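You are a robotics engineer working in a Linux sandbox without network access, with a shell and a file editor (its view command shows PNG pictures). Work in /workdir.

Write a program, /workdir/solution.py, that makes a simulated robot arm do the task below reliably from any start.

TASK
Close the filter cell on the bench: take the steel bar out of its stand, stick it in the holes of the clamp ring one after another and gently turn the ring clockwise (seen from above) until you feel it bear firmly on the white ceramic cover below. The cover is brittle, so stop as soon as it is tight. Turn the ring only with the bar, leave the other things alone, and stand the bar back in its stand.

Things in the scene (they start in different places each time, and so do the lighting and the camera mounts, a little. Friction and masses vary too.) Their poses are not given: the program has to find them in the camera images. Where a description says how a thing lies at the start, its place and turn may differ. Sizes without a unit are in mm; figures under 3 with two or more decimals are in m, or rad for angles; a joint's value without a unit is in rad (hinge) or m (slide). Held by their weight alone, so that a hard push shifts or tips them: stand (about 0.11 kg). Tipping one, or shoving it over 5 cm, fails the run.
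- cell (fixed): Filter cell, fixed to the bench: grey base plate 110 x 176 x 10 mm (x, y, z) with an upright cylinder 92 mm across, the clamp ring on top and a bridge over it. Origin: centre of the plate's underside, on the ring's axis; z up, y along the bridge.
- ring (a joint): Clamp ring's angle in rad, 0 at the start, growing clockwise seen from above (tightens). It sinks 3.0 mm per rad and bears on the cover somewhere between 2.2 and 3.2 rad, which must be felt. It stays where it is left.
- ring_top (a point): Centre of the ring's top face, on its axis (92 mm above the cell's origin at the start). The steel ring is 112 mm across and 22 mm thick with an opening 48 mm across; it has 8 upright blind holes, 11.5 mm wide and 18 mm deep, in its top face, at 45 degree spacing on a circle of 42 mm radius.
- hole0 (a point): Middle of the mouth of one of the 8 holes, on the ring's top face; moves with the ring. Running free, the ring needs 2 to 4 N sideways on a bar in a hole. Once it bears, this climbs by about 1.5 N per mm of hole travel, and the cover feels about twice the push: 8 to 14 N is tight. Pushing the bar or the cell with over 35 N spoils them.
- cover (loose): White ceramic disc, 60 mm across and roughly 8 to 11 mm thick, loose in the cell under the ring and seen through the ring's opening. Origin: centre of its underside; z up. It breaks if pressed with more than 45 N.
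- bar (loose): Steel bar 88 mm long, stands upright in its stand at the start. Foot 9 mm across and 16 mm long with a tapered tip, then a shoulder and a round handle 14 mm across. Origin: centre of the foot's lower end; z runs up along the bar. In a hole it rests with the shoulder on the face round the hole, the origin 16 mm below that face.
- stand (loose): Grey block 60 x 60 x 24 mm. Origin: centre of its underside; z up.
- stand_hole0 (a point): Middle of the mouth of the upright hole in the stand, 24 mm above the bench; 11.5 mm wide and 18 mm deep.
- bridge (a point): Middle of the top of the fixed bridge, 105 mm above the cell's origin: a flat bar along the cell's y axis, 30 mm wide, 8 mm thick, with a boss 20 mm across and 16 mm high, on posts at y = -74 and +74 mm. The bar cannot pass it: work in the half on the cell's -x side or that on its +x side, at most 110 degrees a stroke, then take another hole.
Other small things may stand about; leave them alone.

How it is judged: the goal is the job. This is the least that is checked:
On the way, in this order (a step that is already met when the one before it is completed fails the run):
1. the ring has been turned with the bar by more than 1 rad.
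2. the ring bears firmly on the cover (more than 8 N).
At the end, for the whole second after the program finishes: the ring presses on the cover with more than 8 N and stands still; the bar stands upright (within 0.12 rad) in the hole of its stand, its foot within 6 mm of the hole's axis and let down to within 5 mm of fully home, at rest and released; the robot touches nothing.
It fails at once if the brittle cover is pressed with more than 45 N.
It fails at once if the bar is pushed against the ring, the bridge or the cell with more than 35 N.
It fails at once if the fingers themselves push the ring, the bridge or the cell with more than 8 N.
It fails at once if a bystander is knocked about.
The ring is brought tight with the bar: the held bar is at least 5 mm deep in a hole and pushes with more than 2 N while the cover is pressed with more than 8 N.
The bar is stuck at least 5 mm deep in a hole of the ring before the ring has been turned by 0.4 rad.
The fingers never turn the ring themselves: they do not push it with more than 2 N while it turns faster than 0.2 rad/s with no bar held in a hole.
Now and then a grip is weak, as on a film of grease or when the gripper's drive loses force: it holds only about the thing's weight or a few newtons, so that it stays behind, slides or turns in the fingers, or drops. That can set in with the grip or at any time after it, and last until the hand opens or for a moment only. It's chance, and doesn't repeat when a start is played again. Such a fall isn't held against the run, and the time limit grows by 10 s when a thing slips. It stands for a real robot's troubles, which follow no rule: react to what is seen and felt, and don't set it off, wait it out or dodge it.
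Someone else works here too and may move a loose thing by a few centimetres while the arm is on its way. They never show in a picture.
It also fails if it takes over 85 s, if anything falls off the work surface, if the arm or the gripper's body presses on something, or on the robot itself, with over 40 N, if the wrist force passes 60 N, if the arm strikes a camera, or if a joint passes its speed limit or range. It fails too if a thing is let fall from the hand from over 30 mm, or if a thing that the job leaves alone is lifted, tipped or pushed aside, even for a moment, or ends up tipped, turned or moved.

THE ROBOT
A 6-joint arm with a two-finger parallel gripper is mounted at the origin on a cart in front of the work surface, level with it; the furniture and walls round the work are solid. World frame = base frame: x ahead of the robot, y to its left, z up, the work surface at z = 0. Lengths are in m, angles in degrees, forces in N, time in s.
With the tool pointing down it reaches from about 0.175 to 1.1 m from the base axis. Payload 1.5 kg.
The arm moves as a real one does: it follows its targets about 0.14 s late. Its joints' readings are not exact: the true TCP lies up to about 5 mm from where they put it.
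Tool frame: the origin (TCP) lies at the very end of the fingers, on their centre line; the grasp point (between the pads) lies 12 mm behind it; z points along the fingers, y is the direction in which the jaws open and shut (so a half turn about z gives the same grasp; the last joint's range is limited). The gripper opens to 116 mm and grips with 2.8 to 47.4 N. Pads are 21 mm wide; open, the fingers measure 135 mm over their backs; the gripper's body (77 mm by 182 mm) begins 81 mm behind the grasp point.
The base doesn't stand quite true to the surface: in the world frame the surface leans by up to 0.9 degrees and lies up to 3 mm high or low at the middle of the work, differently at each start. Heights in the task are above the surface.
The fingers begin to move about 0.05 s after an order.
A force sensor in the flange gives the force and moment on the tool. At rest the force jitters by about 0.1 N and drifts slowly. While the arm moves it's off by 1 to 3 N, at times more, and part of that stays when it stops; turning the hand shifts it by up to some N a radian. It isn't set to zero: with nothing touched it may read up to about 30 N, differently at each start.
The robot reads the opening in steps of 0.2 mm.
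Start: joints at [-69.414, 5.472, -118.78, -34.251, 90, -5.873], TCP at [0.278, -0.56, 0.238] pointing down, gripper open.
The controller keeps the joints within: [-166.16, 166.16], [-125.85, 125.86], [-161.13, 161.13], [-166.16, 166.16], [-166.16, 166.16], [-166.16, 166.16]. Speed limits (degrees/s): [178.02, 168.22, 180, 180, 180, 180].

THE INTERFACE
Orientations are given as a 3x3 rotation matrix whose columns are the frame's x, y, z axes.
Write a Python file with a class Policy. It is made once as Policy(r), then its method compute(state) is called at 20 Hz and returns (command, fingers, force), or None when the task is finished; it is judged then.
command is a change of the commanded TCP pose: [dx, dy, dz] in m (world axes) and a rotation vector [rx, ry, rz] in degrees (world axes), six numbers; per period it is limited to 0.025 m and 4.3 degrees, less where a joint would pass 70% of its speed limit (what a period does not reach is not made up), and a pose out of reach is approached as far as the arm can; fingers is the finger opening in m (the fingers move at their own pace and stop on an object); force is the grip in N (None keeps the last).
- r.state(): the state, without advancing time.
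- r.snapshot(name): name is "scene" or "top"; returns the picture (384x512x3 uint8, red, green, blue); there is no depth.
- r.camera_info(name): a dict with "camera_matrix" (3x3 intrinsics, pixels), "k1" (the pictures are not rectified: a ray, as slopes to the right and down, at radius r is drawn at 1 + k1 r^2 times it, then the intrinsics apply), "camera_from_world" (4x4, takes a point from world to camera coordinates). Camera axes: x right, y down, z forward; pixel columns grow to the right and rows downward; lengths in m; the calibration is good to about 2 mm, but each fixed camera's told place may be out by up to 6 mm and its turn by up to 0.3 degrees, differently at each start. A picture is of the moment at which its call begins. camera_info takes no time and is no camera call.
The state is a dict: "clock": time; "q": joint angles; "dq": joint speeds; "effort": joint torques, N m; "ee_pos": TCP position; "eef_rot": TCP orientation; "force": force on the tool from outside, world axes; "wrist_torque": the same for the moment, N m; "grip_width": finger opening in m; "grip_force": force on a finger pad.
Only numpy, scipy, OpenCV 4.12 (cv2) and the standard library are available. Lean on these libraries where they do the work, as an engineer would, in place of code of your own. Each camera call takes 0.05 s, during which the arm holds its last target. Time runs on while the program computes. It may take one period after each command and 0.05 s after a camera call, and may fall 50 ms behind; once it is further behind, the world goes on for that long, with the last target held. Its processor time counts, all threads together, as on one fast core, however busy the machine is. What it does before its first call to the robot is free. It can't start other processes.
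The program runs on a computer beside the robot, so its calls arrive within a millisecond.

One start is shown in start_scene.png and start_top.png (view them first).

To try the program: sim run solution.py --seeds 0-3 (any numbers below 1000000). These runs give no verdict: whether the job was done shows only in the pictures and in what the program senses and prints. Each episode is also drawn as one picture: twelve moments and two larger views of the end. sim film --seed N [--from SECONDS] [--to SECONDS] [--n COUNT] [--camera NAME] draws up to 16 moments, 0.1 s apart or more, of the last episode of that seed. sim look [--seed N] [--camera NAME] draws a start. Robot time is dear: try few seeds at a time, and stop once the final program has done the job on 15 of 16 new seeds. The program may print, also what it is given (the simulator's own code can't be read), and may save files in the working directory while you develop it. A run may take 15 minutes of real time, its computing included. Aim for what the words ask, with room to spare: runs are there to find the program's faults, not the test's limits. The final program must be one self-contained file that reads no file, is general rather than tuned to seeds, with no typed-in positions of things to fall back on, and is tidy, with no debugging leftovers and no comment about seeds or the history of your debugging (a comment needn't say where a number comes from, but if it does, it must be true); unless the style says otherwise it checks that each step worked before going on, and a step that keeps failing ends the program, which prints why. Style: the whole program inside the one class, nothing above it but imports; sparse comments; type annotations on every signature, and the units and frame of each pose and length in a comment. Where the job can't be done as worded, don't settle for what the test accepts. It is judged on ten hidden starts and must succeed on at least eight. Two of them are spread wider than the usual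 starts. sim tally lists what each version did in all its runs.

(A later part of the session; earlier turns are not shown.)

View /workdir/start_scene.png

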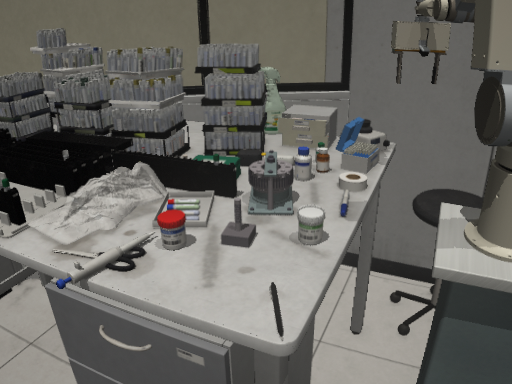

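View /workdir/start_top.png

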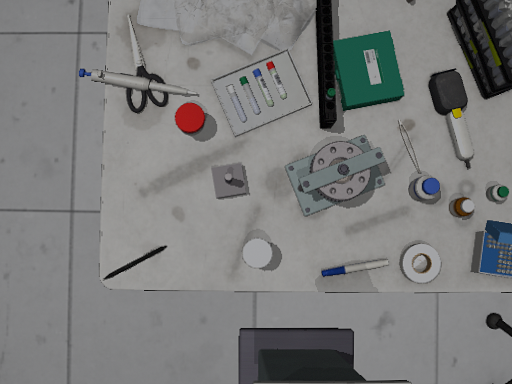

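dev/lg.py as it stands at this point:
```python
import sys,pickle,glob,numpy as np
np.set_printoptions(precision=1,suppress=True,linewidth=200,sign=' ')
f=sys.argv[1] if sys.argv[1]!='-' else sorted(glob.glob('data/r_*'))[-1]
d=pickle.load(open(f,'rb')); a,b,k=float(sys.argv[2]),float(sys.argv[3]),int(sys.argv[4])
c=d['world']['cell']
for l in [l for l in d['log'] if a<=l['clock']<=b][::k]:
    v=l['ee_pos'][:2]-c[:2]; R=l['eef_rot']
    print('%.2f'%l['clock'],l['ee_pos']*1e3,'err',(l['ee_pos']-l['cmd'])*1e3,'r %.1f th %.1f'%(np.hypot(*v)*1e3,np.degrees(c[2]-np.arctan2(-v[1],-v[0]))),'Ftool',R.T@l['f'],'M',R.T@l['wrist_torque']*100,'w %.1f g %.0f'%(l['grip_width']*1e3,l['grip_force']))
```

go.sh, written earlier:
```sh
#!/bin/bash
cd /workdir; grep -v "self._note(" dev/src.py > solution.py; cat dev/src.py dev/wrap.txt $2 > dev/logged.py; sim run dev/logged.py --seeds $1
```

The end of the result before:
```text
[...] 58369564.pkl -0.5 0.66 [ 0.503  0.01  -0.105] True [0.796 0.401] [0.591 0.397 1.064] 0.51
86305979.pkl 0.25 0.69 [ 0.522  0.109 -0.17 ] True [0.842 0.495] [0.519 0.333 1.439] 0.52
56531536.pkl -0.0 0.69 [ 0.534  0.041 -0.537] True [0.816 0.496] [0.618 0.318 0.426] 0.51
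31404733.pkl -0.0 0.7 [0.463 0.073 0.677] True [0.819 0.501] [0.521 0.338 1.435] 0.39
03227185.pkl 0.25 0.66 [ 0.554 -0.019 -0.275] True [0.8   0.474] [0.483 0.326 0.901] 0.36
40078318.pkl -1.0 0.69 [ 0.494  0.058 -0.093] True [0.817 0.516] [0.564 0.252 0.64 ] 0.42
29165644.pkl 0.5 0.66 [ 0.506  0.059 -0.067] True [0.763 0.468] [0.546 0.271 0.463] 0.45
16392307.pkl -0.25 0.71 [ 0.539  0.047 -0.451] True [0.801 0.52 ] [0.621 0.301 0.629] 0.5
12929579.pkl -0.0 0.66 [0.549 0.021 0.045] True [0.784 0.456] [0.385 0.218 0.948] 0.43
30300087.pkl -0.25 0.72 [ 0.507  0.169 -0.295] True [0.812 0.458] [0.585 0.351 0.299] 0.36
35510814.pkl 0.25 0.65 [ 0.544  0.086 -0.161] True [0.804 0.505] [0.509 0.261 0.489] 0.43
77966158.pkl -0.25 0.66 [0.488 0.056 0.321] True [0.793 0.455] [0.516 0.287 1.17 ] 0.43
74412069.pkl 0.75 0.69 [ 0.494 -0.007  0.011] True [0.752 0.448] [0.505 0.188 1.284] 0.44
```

```bash
cd /workdir && dev/go.sh 17 dev/f1.txt
```

```text
seed 17: ran (68.4 s, 1.2 s of it while the program computed)
  peaks (forces smoothed over 0.04 s; joint_speed as a share of its limit): {'wrist_N': 14.72, 'joint_speed': 0.45}
  printed:
    0.1 stand scores [0.76 0.47]
    6.4 world {'top': [-1.4, 4.9, -0.9, -2.5, -1.2, 0.2], 'scene': [-3.1, 0.4, 0.6, -0.5, -0.0, 0.2], 'bench': [0.7, 7.3, 3.5], 'hand': [0.6, -0.2], 'cell': [516.5, 55.6, -75.3], 'stand': [553.7, 267.6, 465.3], 'bar': [0.0, 0.0, 0.0]} 0.009 [0.65 0.77 0.57 0.71]
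    6.4 stand scores [0.76 0.39]
    inject move
    8.7 hover check [3 7] [573.67 245.44  25.75]
    10.4 stand scores [0.76 0.3 ]
    12.3 hover check [0 0] [553.77 267.41  25.75]
    14.0 gripped 0.013072 45 [-0.29  0.12 -0.  ]
    14.4 contact [0.52 0.28 0.52] place [-0.95  0.29] [-4.07 -0.13 -0.02] 8.1
    21.5 contact [-0.31 -1.68 -1.16] place [-0.63 -1.21] [-3.15  0.16 -0.01] 7.4
    24.6 stroke 3.4 1.562 False False
    25.5 contact [0.17 0.54 0.3 ] place [-0.21  1.34] [-1.41 -0.95 -0.  ] 6.1
    inject slide
    27.7 CAUGHT 0 1.5449100860903182
    27.9 contact [-1.19 -1.51 23.88] place [0. 0.] [3.61 2.92 0.01] 6.7
    28.8 contact [ 1.39 -0.08 23.86] place [-0.37 -0.31] [-3.25 -1.02 -0.01] 10.1
    29.5 wall True
    30.3 wall True
    The bar slips; gripping it again in its hole.
    32.0 gripped 0.013072 45 [ 0.36  0.24 -0.  ]
    32.8 contact [ 1.47  0.81 -0.7 ] place [-0.47  0.38] [-2.39 -0.24 -0.01] 10.4
    33.7 stroke 1.8 1.58 False False
    34.8 contact [ 0.23  1.38 -0.58] place [-0.53  1.31] [-3.02 -1.17 -0.01] 7.2
    40.4 contact [-0.6  -1.03 -0.89] place [-0.8  -0.58] [-1.97  0.29 -0.  ] 6.9
    45.3 stroke 10.8 2.898 True False
    46.2 contact [-0.17 -0.05  0.33] place [-0.32  0.59] [-1.26 -0.16 -0.  ] 5.7
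    The ring is tight: 10.8 N after 2.90 rad.
    49.5 contact [ 0.18 -0.57  0.31] place [0. 0.] [-1.48 -0.34 -0.  ] 5.3
    AGAIN 12.277449357479018 2.898272227408839 2.918862018189652
    54.4 stand scores [0.68 0.39]
    inject move
    56.3 hover check [-1  7] [565.98 241.41  25.74]
    58.1 stand scores [0.68 0.39]
    60.0 hover check [0 0] [553.97 266.4   25.74]
    64.1 contact [ 0.32  0.21 -0.33] place [-0.9   0.72] [-2.72 -0.84 -0.01] 8.1
    66.8 stand scores [0.67 0.51]
    66.8 bar in stand 0.7671144
    Done at 66.8 s: the bar is seen in its stand.
    data/r_1799217470685932222.pkl
seed 17 drawn, picture: /workdir/pics/film_59_17.png
1 run
```

```bash
cd /workdir && dev/go.sh 19 dev/f2.txt; dev/go.sh 9 dev/drop.txt
```

View /workdir/pics/film_59_17.png

```text
seed 19: ran (61.33 s, 1.88 s of it while the program computed)
  peaks (forces smoothed over 0.04 s; joint_speed as a share of its limit): {'wrist_N': 15.81, 'joint_speed': 0.44}
  printed:
    0.1 stand scores [0.81 0.46]
    6.9 world {'top': [-3.6, -0.4, 1.3, 0.4, -1.7, -0.3], 'scene': [1.8, 2.1, 0.0, -0.9, 1.4, -0.0], 'bench': [0.9, 1.9, -3.5], 'hand': [0.7, -0.3], 'cell': [506.2, 163.0, -289.4], 'stand': [584.1, 345.3, 303.1], 'bar': [0.0, 0.0, 0.0]} -0.004 [0.68 0.79 0.75 0.68]
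    6.9 stand scores [0.82 0.39]
    9.4 hover check [0 0] [584.04 345.31  25.47]
    11.0 gripped 0.013072 45 [0.01 0.14 0.  ]
    11.4 contact [ 0.42 -0.11  0.49] place [0. 0.] [-1.21 -0.48 -0.  ] 5.4
    17.8 contact [ 0.98 -1.38  3.1 ] place [ 0.23 -1.24] [-3.52 -0.4  -0.01] 11.7
    18.8 wall True
    19.4 wall True
    The bar slips; gripping it again in its hole.
    20.9 gripped 0.013072 45 [ 0.17 -0.38  0.  ]
    21.4 contact [ 0.54 -0.53  0.32] place [ 0.28 -0.53] [-1.04 -0.48 -0.  ] 7.1
    24.5 stroke 2.6 1.579 False False
    25.4 contact [ 0.35 -0.51  0.86] place [0. 0.] [-1.67 -0.36 -0.  ] 8.2
    30.9 contact [ 1.   -1.37  0.37] place [ 0.62 -1.08] [-2.45 -0.42 -0.01] 6.7
    34.9 stroke 10.6 2.617 True False
    35.8 contact [-0.07 -0.12  0.36] place [-0.33  0.66] [-0.88 -0.57  0.  ] 5.5
    The ring is tight: 10.6 N after 2.62 rad.
    inject stay
    The bar has left the hand.
    40.2 stand scores [0.83 0.54]
    40.2 bar in stand 0.250314
    42.9 stand scores [0.83 0.59]
    42.9 bar in stand 0.24607389
    42.9 ring scores [0.53 0.73 0.3 ]
    42.9 lying [0.77 0.71] [ 387.64 -202.29 2501.14] 0.33581257
    48.1 gripped 0.013072 45 [ 0.05  0.14 -0.  ]
    48.5 contact [ 0.83 -0.22  0.46] place [-0.43  0.  ] [-2.81 -0.27 -0.01] 6.0
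    51.3 stand scores [0.75 0.39]
    53.4 hover check [0 0] [584.01 345.18  25.47]
    57.0 contact [-0.32  1.01  2.49] place [-0.34  0.38] [-2.85 -1.09 -0.01] 13.0
    59.8 stand scores [0.82 0.54]
    59.8 bar in stand 0.79586554
    Done at 59.8 s: the bar is seen in its stand.
    data/r_1799217559195150210.pkl
seed 19 drawn, picture: /workdir/pics/film_60_19.png
1 run
seed 9: ran (51.13 s, 2.58 s of it while the program computed)
  peaks (forces smoothed over 0.04 s; joint_speed as a share of its limit): {'wrist_N': 36.74, 'joint_speed': 0.4}
  printed:
    0.1 stand scores [0.73 0.5 ]
    6.5 world {'top': [-1.8, -2.9, 3.0, 0.8, -0.5, 1.3], 'scene': [4.3, 2.8, -0.5, -1.4, 2.1, 0.6], 'bench': [-0.3, -0.4, 2.5], 'hand': [0.3, -0.0], 'cell': [579.9, -23.5, 477.9], 'stand': [422.0, 250.5, 677.5], 'bar': [0.0, 0.0, 0.0]} -0.0 [0.77 0.74 0.53 0.65]
    6.5 stand scores [0.74 0.5 ]
    8.7 hover check [0 0] [422.05 250.54  23.99]
    10.4 gripped 0.013072 45 [-0.42  0.88  0.  ]
    10.8 contact [0.76 0.17 0.5 ] place [-0.81  0.51] [-2.01 -0.88 -0.01] 7.9
    inject drop 12.6583
    The bar has left the hand.
    14.5 stand scores [0.73 0.56]
    14.5 bar in stand 0.5326866
    17.0 stand scores [0.73 0.56]
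    17.0 bar in stand 0.5316421
    17.0 ring scores [0.38 0.27 0.35]
    17.0 lying [1.09 1.21] [ 475.57  119.43 4949.89] 0.5952541
    22.3 bench 0.018308873755481903
    The fallen bar is not held.
    27.9 stand scores [0.73 0.56]
    27.9 bar in stand 0.5319413
    30.4 stand scores [0.73 0.56]
    30.4 bar in stand 0.5290619
    30.4 ring scores [0.38 0.28 0.34]
    30.4 lying [1.1  1.21] [ 475.57  119.45 4950.71] 0.5909737
    35.7 bench 0.018144941194283795
    The fallen bar is not held.
    41.1 stand scores [0.73 0.55]
    41.1 bar in stand 0.53166676
    43.6 stand scores [0.73 0.56]
    43.6 bar in stand 0.5323635
    43.6 ring scores [0.39 0.27 0.34]
    43.6 lying [1.1  1.21] [ 475.55  119.45 4950.7 ] 0.59459126
    49.0 bench 0.01810304057727717
    The fallen bar is not held.
    Stopped at 49.8 s: the fallen bar cannot be taken up.
    data/r_1799217625001202310.pkl
seed 9 drawn, picture: /workdir/pics/film_61_9.png
1 run
```

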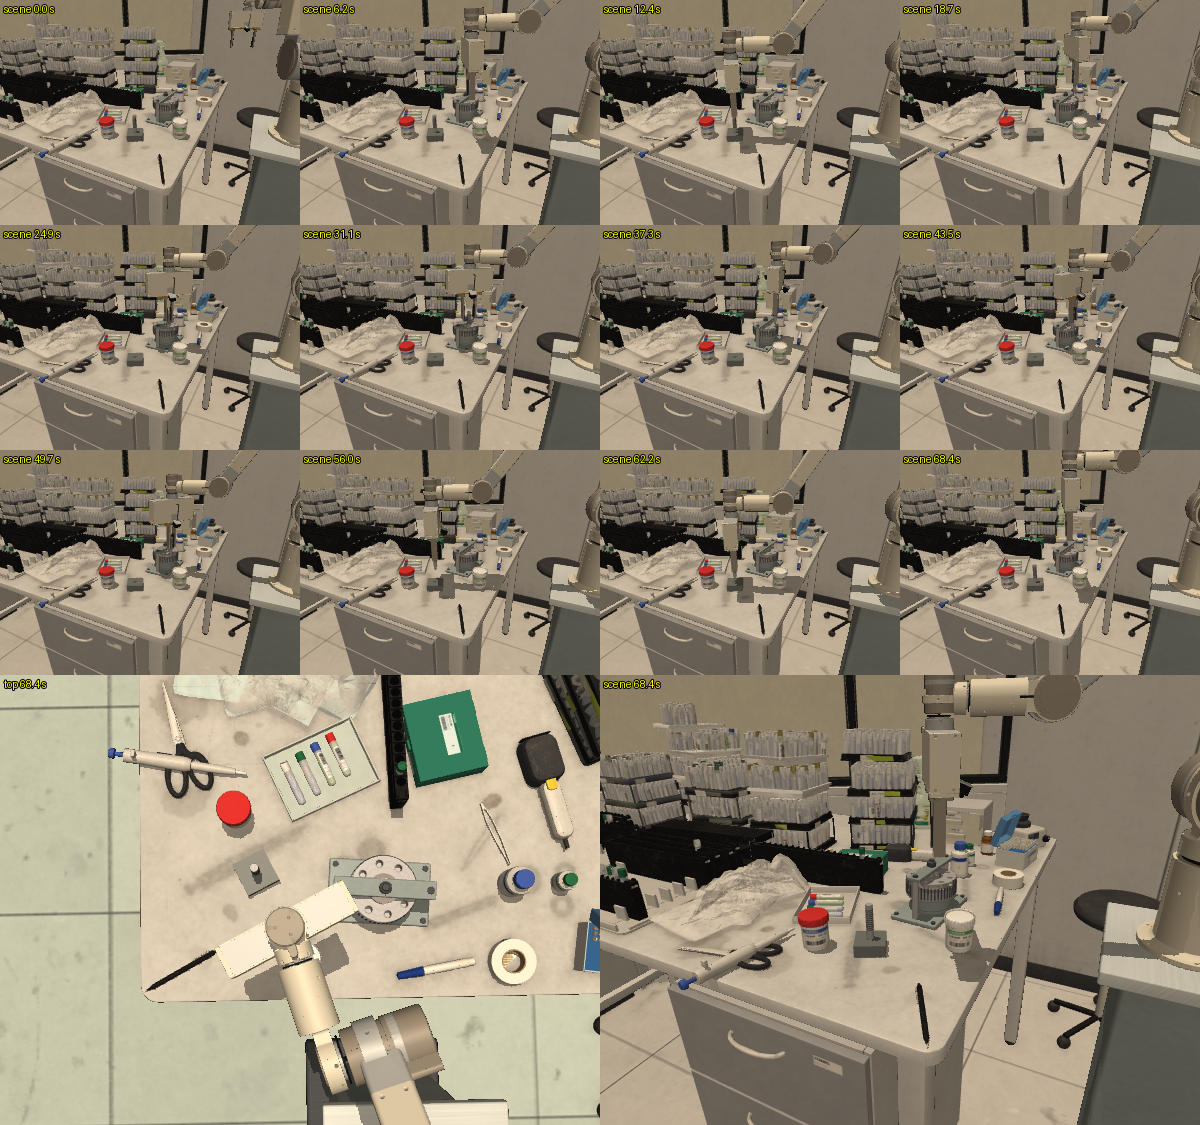

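View /workdir/pics/film_61_9.png

```bash
cd /workdir && python3 dev/lg.py data/r_1799217625001202310.pkl 19.5 23 2; python3 dev/lg.py data/r_1799217559195150210.pkl 55.5 58 2
```

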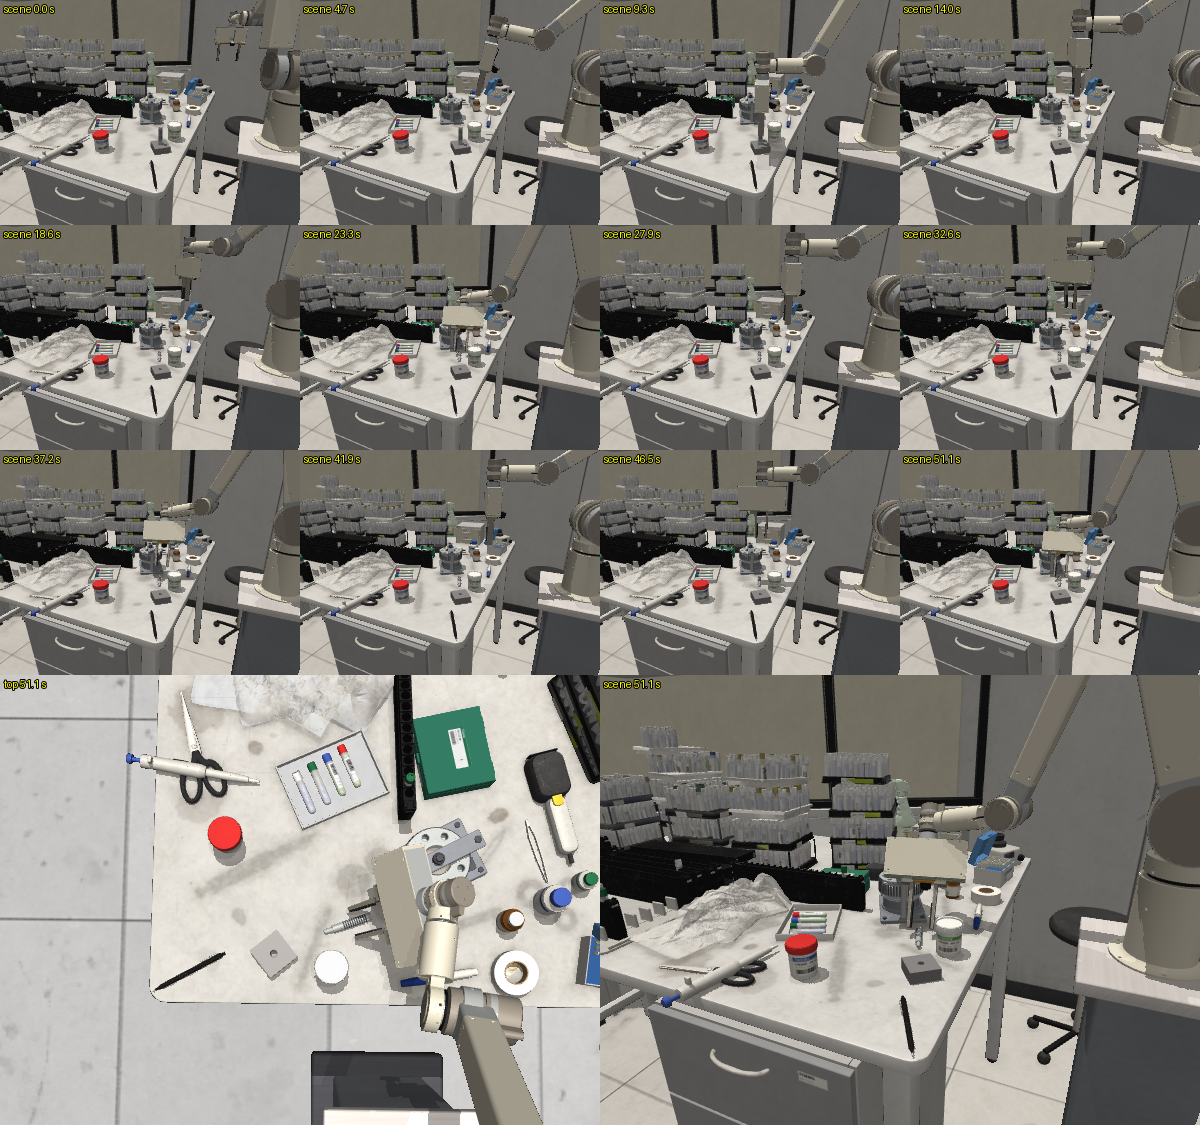

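```text
19.53 [ 473.6   82.6  201.3] err [ -4.6 -18.6   1.1] r 150.3 th 72.3 Ftool [-0.5  0.7  1.4] M [-10.5   9.9   7.8] w 29.9 g 0
19.63 [ 475.2   93.9  200.7] err [ -3.7 -11.4   0.7] r 157.4 th 75.6 Ftool [-0.6  0.7  0.7] M [-9.   8.7  9.6] w 29.9 g 0
19.73 [ 477.1  101.3  200.7] err [-1.7 -4.5  1.7] r 161.8 th 77.9 Ftool [-0.5  0.8  0.2] M [-11.1  11.1  10.2] w 29.9 g 0
19.83 [ 478.3  104.4  200.4] err [-0.6 -1.5  9.3] r 163.4 th 78.9 Ftool [-0.7  0.7  0.2] M [-10.5   5.1   9.7] w 29.9 g 0
19.93 [ 479.3  106.4  198.6] err [  0.4   0.5  21.9] r 164.4 th 79.6 Ftool [-0.5  0.7  0.4] M [-10.6  10.2  10.2] w 29.9 g 0
20.03 [ 480.5  106.9  191.2] err [  1.7   1.1  32.9] r 164.0 th 80.1 Ftool [ 0.   0.7 -0.1] M [-10.    5.4  10.2] w 29.9 g 0
20.13 [ 480.4  106.6  176.3] err [  1.5   0.8  37.2] r 163.9 th 80.0 Ftool [ 0.   0.7 -0.1] M [-8.2  0.7 10.5] w 29.9 g 0
20.23 [ 479.8  105.7  157.3] err [ 1.  -0.1 35. ] r 163.5 th 79.6 Ftool [ 0.   0.8 -0.1] M [ -9.3 -10.4   8.7] w 29.9 g 0
20.33 [ 479.3  104.6  137.8] err [ 0.4 -1.2 26.9] r 163.0 th 79.2 Ftool [-0.4  0.8  1.1] M [ -8.5 -18.8   8.6] w 29.9 g 0
20.43 [ 478.1  103.8  120.6] err [-0.8 -2.1 13.7] r 163.0 th 78.7 Ftool [-0.1  0.9  0.2] M [-11.4 -27.3   6.6] w 29.9 g 0
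20.53 [ 476.8  103.3  108.9] err [-2.1 -2.5  3.2] r 163.5 th 78.3 Ftool [-0.6  0.7  1.1] M [ -4.8 -32.3   6. ] w 29.9 g 0
20.63 [ 477.6  103.9  105.7] err [-1.3 -2.   3.3] r 163.4 th 78.6 Ftool [ 0.2  0.9 -0.3] M [ -9.3 -30.8   7.2] w 29.9 g 0
20.73 [ 477.3  104.9  104.9] err [-1.6 -0.9  7.9] r 164.4 th 78.8 Ftool [ 0.1  0.9 -0.2] M [ -9.7 -27.2   6.9] w 29.9 g 0
20.83 [ 477.8  105.2  102.4] err [-1.1 -0.7 12.6] r 164.3 th 78.9 Ftool [ 0.3  0.8 -0.5] M [ -6.2 -27.7   7.6] w 29.9 g 0
20.93 [ 479.5  105.    97.5] err [ 0.6 -0.8 16.3] r 163.1 th 79.4 Ftool [ 0.3  0.8 -0.5] M [ -6.8 -27.7   7.3] w 29.9 g 0
21.03 [ 480.9  104.8   90.5] err [ 2.  -1.  18.7] r 162.1 th 79.7 Ftool [ 0.2  0.8 -0.3] M [ -6.5 -28.8   8.3] w 29.9 g 0
21.13 [ 481.3  104.7   81.7] err [ 2.4 -1.1 19.7] r 161.8 th 79.8 Ftool [-0.1  0.9  0.2] M [ -9.1 -29.2   6.6] w 29.9 g 0
21.23 [ 479.8  105.    71.1] err [ 0.9 -0.9 18.9] r 162.9 th 79.5 Ftool [-0.4  0.8  0.7] M [ -7.9 -28.4   7.3] w 29.9 g 0
21.33 [ 478.7  105.1   60.6] err [-0.2 -0.7 17.5] r 163.8 th 79.2 Ftool [-0.   0.8  0. ] M [ -8.1 -28.    7.7] w 29.9 g 0
21.43 [ 478.3  105.2   50.9] err [-0.6 -0.6 15.6] r 164.1 th 79.1 Ftool [ 0.2  0.8 -0.3] M [ -7.1 -29.4   8.7] w 29.9 g 0
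21.53 [ 478.3  105.2   42.1] err [-0.6 -0.7 13.2] r 164.0 th 79.1 Ftool [-0.4  0.9  0.6] M [ -9.2 -28.5   6.3] w 29.9 g 0
21.63 [ 478.2  105.2   34.5] err [-0.7 -0.6 10. ] r 164.1 th 79.1 Ftool [-0.2  0.9  0.4] M [-10.7 -30.8  10.2] w 29.9 g 0
21.73 [ 477.9  105.2   28.4] err [-1.  -0.6  6.2] r 164.3 th 79.0 Ftool [-0.1  0.8  0.3] M [ -7.7 -27.7   6.6] w 29.9 g 0
21.83 [ 477.7  105.3   24.4] err [-1.2 -0.5  2.4] r 164.5 th 79.0 Ftool [ 2.1  0.9 -3.7] M [-10.7 -19.1  -2.8] w 29.9 g 0
21.93 [ 479.2  105.5   23.7] err [ 0.3 -0.3  1.8] r 163.8 th 79.4 Ftool [  7.5   0.5 -12.9] M [  2.3  43.6 -21.7] w 29.9 g 0
22.03 [ 479.4  105.5   23.6] err [ 0.5 -0.3  1.7] r 163.6 th 79.5 Ftool [  6.3   0.8 -10.9] M [ -4.9  36.9 -20.3] w 29.9 g 0
22.13 [ 479.5  105.5   23.7] err [ 0.6 -0.3  3. ] r 163.6 th 79.5 Ftool [-0.7  0.1  1.1] M [ -4.2  36.1 -21.5] w 29.9 g 0
22.23 [ 479.6  105.5   23.6] err [ 0.8 -0.3  4.1] r 163.4 th 79.5 Ftool [ 1.3 -0.7 -2.2] M [ 15.8  55.8 -25.9] w 29.9 g 0
22.33 [ 480.4  105.5   23.3] err [ 1.5 -0.3  1.3] r 163.0 th 79.7 Ftool [  6.3  -1.7 -10.8] M [ 43.5  91.4 -37.6] w 29.9 g 1
22.43 [ 480.6  105.6   23.2] err [ 1.7 -0.3 -1.2] r 162.9 th 79.8 Ftool [ 3.7  0.8 -6.5] M [-19.8  68.  -38. ] w 29.9 g 1
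22.53 [ 479.5  105.6   23.7] err [ 0.7 -0.2 -0.7] r 163.6 th 79.5 Ftool [-4.   2.   6.9] M [-53.8 -13.1  -8.7] w 29.9 g 0
22.63 [ 478.2  105.8   24.3] err [-0.7 -0.  -0.1] r 164.6 th 79.2 Ftool [-5.9  0.6 10.1] M [-18.5 -25.2   2.4] w 29.9 g 0
22.73 [ 477.6  105.7   24.5] err [-1.3 -0.2  0.1] r 164.8 th 79.0 Ftool [-6.3  0.5 10.9] M [-13.8 -27.5   3.4] w 29.9 g 0
22.83 [ 476.8  105.7   24.6] err [-2.1 -0.2  0.2] r 165.3 th 78.8 Ftool [-6.4  0.4 10.9] M [-12.  -29.2   4.2] w 29.9 g 0
22.93 [ 476.   105.7   24.8] err [-2.8 -0.2  0.3] r 165.8 th 78.6 Ftool [-6.9  0.3 11.8] M [ -8.2 -28.5   7.1] w 29.9 g 0
55.54 [ 583.7  345.4   79.7] err [-0.2  0.   3.4] r 198.3 th 96.4 Ftool [ 0.1  0.   0.1] M [ 5.5 -1.8 -9.3] w 13.1 g 45
55.64 [ 583.7  345.5   78.3] err [-0.2  0.1  3.4] r 198.3 th 96.4 Ftool [-0.1  0.  -0.4] M [ 5.7 -5.2 -9.3] w 13.1 g 45
55.74 [ 583.7  345.4   76.9] err [-0.2  0.1  3.4] r 198.3 th 96.4 Ftool [-0.  -0.1  0.1] M [  9.6  -3.4 -10.1] w 13.1 g 45
55.84 [ 584.1  344.8   75.5] err [ 0.2 -0.6  3.4] r 197.8 th 96.6 Ftool [ 0.   0.  -0.4] M [ 5.8 -3.2 -9.2] w 13.1 g 45
55.94 [ 584.4  344.5   74.2] err [ 0.5 -1.   3.4] r 197.6 th 96.7 Ftool [ 0.  -0.  -0.6] M [ 6.  -2.6 -9. ] w 13.1 g 45
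56.04 [ 584.4  344.5   72.8] err [ 0.5 -1.   3.4] r 197.7 th 96.7 Ftool [ 0.  -0.4 -1. ] M [15.3 -2.9 -9.4] w 13.1 g 45
56.14 [ 584.4  344.5   71.4] err [ 0.8 -1.4  3.4] r 197.7 th 96.7 Ftool [ 0.  -0.7 -0.3] M [24.1 -2.9 -8.3] w 13.1 g 45
56.24 [ 584.4  344.5   70. ] err [ 1.  -1.6  3.4] r 197.7 th 96.7 Ftool [-0.  -0.8 -0.5] M [25.7 -3.4 -8.8] w 13.1 g 45
56.34 [ 584.3  344.6   68.6] err [ 1.  -1.6  3.4] r 197.7 th 96.7 Ftool [ 0.1  0.  -0.2] M [ 5.8 -1.  -7.6] w 13.1 g 45
56.44 [ 583.8  345.1   67.1] err [ 0.6 -1.2  3.3] r 198.0 th 96.5 Ftool [ 0.1  0.   0.1] M [ 5.8 -1.2 -8. ] w 13.1 g 45
56.54 [ 583.5  345.6   65.7] err [ 0.2 -0.7  3.3] r 198.3 th 96.4 Ftool [ 0.   0.  -0.4] M [ 5.2 -3.1 -7.9] w 13.1 g 45
56.64 [ 583.3  345.9   64.3] err [ 0.  -0.3  3.3] r 198.6 th 96.3 Ftool [ 0.1  0.  -0.3] M [  5.8  -1.7 -10. ] w 13.1 g 45
56.74 [ 583.3  346.    62.9] err [-0.  -0.2  3.4] r 198.7 th 96.3 Ftool [ 0.  -0.  -0.3] M [ 6.2 -3.1 -9.1] w 13.1 g 45
56.84 [ 583.3  346.    61.5] err [-0.1 -0.2  3.4] r 198.7 th 96.3 Ftool [ 0.  -0.  -0.5] M [ 6.5 -3.2 -6.3] w 13.1 g 45
56.94 [ 583.4  346.    60.1] err [-0.1 -0.1  2.6] r 198.7 th 96.3 Ftool [-0.4 -0.1 -2. ] M [  7.6 -12.8  -7.3] w 13.1 g 45
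57.04 [ 583.9  346.3   59.9] err [ 0.2  0.8 -2. ] r 199.2 th 96.4 Ftool [ -6.   -1.9 -14.3] M [  54.  -154.3  -10.2] w 13.1 g 45
57.14 [ 583.8  346.2   60.2] err [ 0.1  0.7 -1.8] r 199.1 th 96.4 Ftool [ 0.1  0.1 -0.8] M [ 3.7 -1.1 -8.8] w 13.1 g 45
57.24 [ 582.7  345.7   61. ] err [-1.   0.2 -1. ] r 198.2 th 96.1 Ftool [-0.   0.  -0.8] M [ 5.5 -4.2 -8. ] w 13.1 g 45
57.34 [ 583.   345.3   62. ] err [-0.7 -0.2  0.1] r 197.9 th 96.3 Ftool [-0. -0. -0.] M [ 6.  -4.  -8.9] w 13.1 g 45
57.44 [ 583.5  345.    62.6] err [-0.2 -0.6  0.6] r 197.8 th 96.4 Ftool [ 0. -0. -1.] M [ 6.2 -2.7 -9.1] w 21.2 g 0
57.54 [ 583.6  344.7   62.7] err [-0.  -0.8  0.8] r 197.6 th 96.5 Ftool [ 0.  -0.  -1.1] M [ 6.9 -2.8 -8. ] w 33.7 g 0
57.64 [ 583.7  344.6   62.8] err [ 0.  -0.9  0.8] r 197.5 th 96.5 Ftool [-0.   0.  -1.3] M [ 5.7 -4.3 -7.1] w 39.2 g 0
57.74 [ 583.7  344.6   62.8] err [ 0.  -0.9 -2. ] r 197.5 th 96.5 Ftool [-0.  -0.1 -1.3] M [ 7.8 -3.4 -8.8] w 39.9 g 0
57.84 [ 583.9  344.7   63.3] err [ 0.2 -0.9 -9.7] r 197.6 th 96.6 Ftool [-0.  -0.  -0.6] M [ 6.1 -3.5 -7.7] w 39.9 g 0
57.94 [ 583.6  344.5   66.5] err [ -0.1  -1.  -19.3] r 197.4 th 96.5 Ftool [ 0.   0.1 -1.5] M [ 4.5 -2.8 -9.1] w 40.1 g 0
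```

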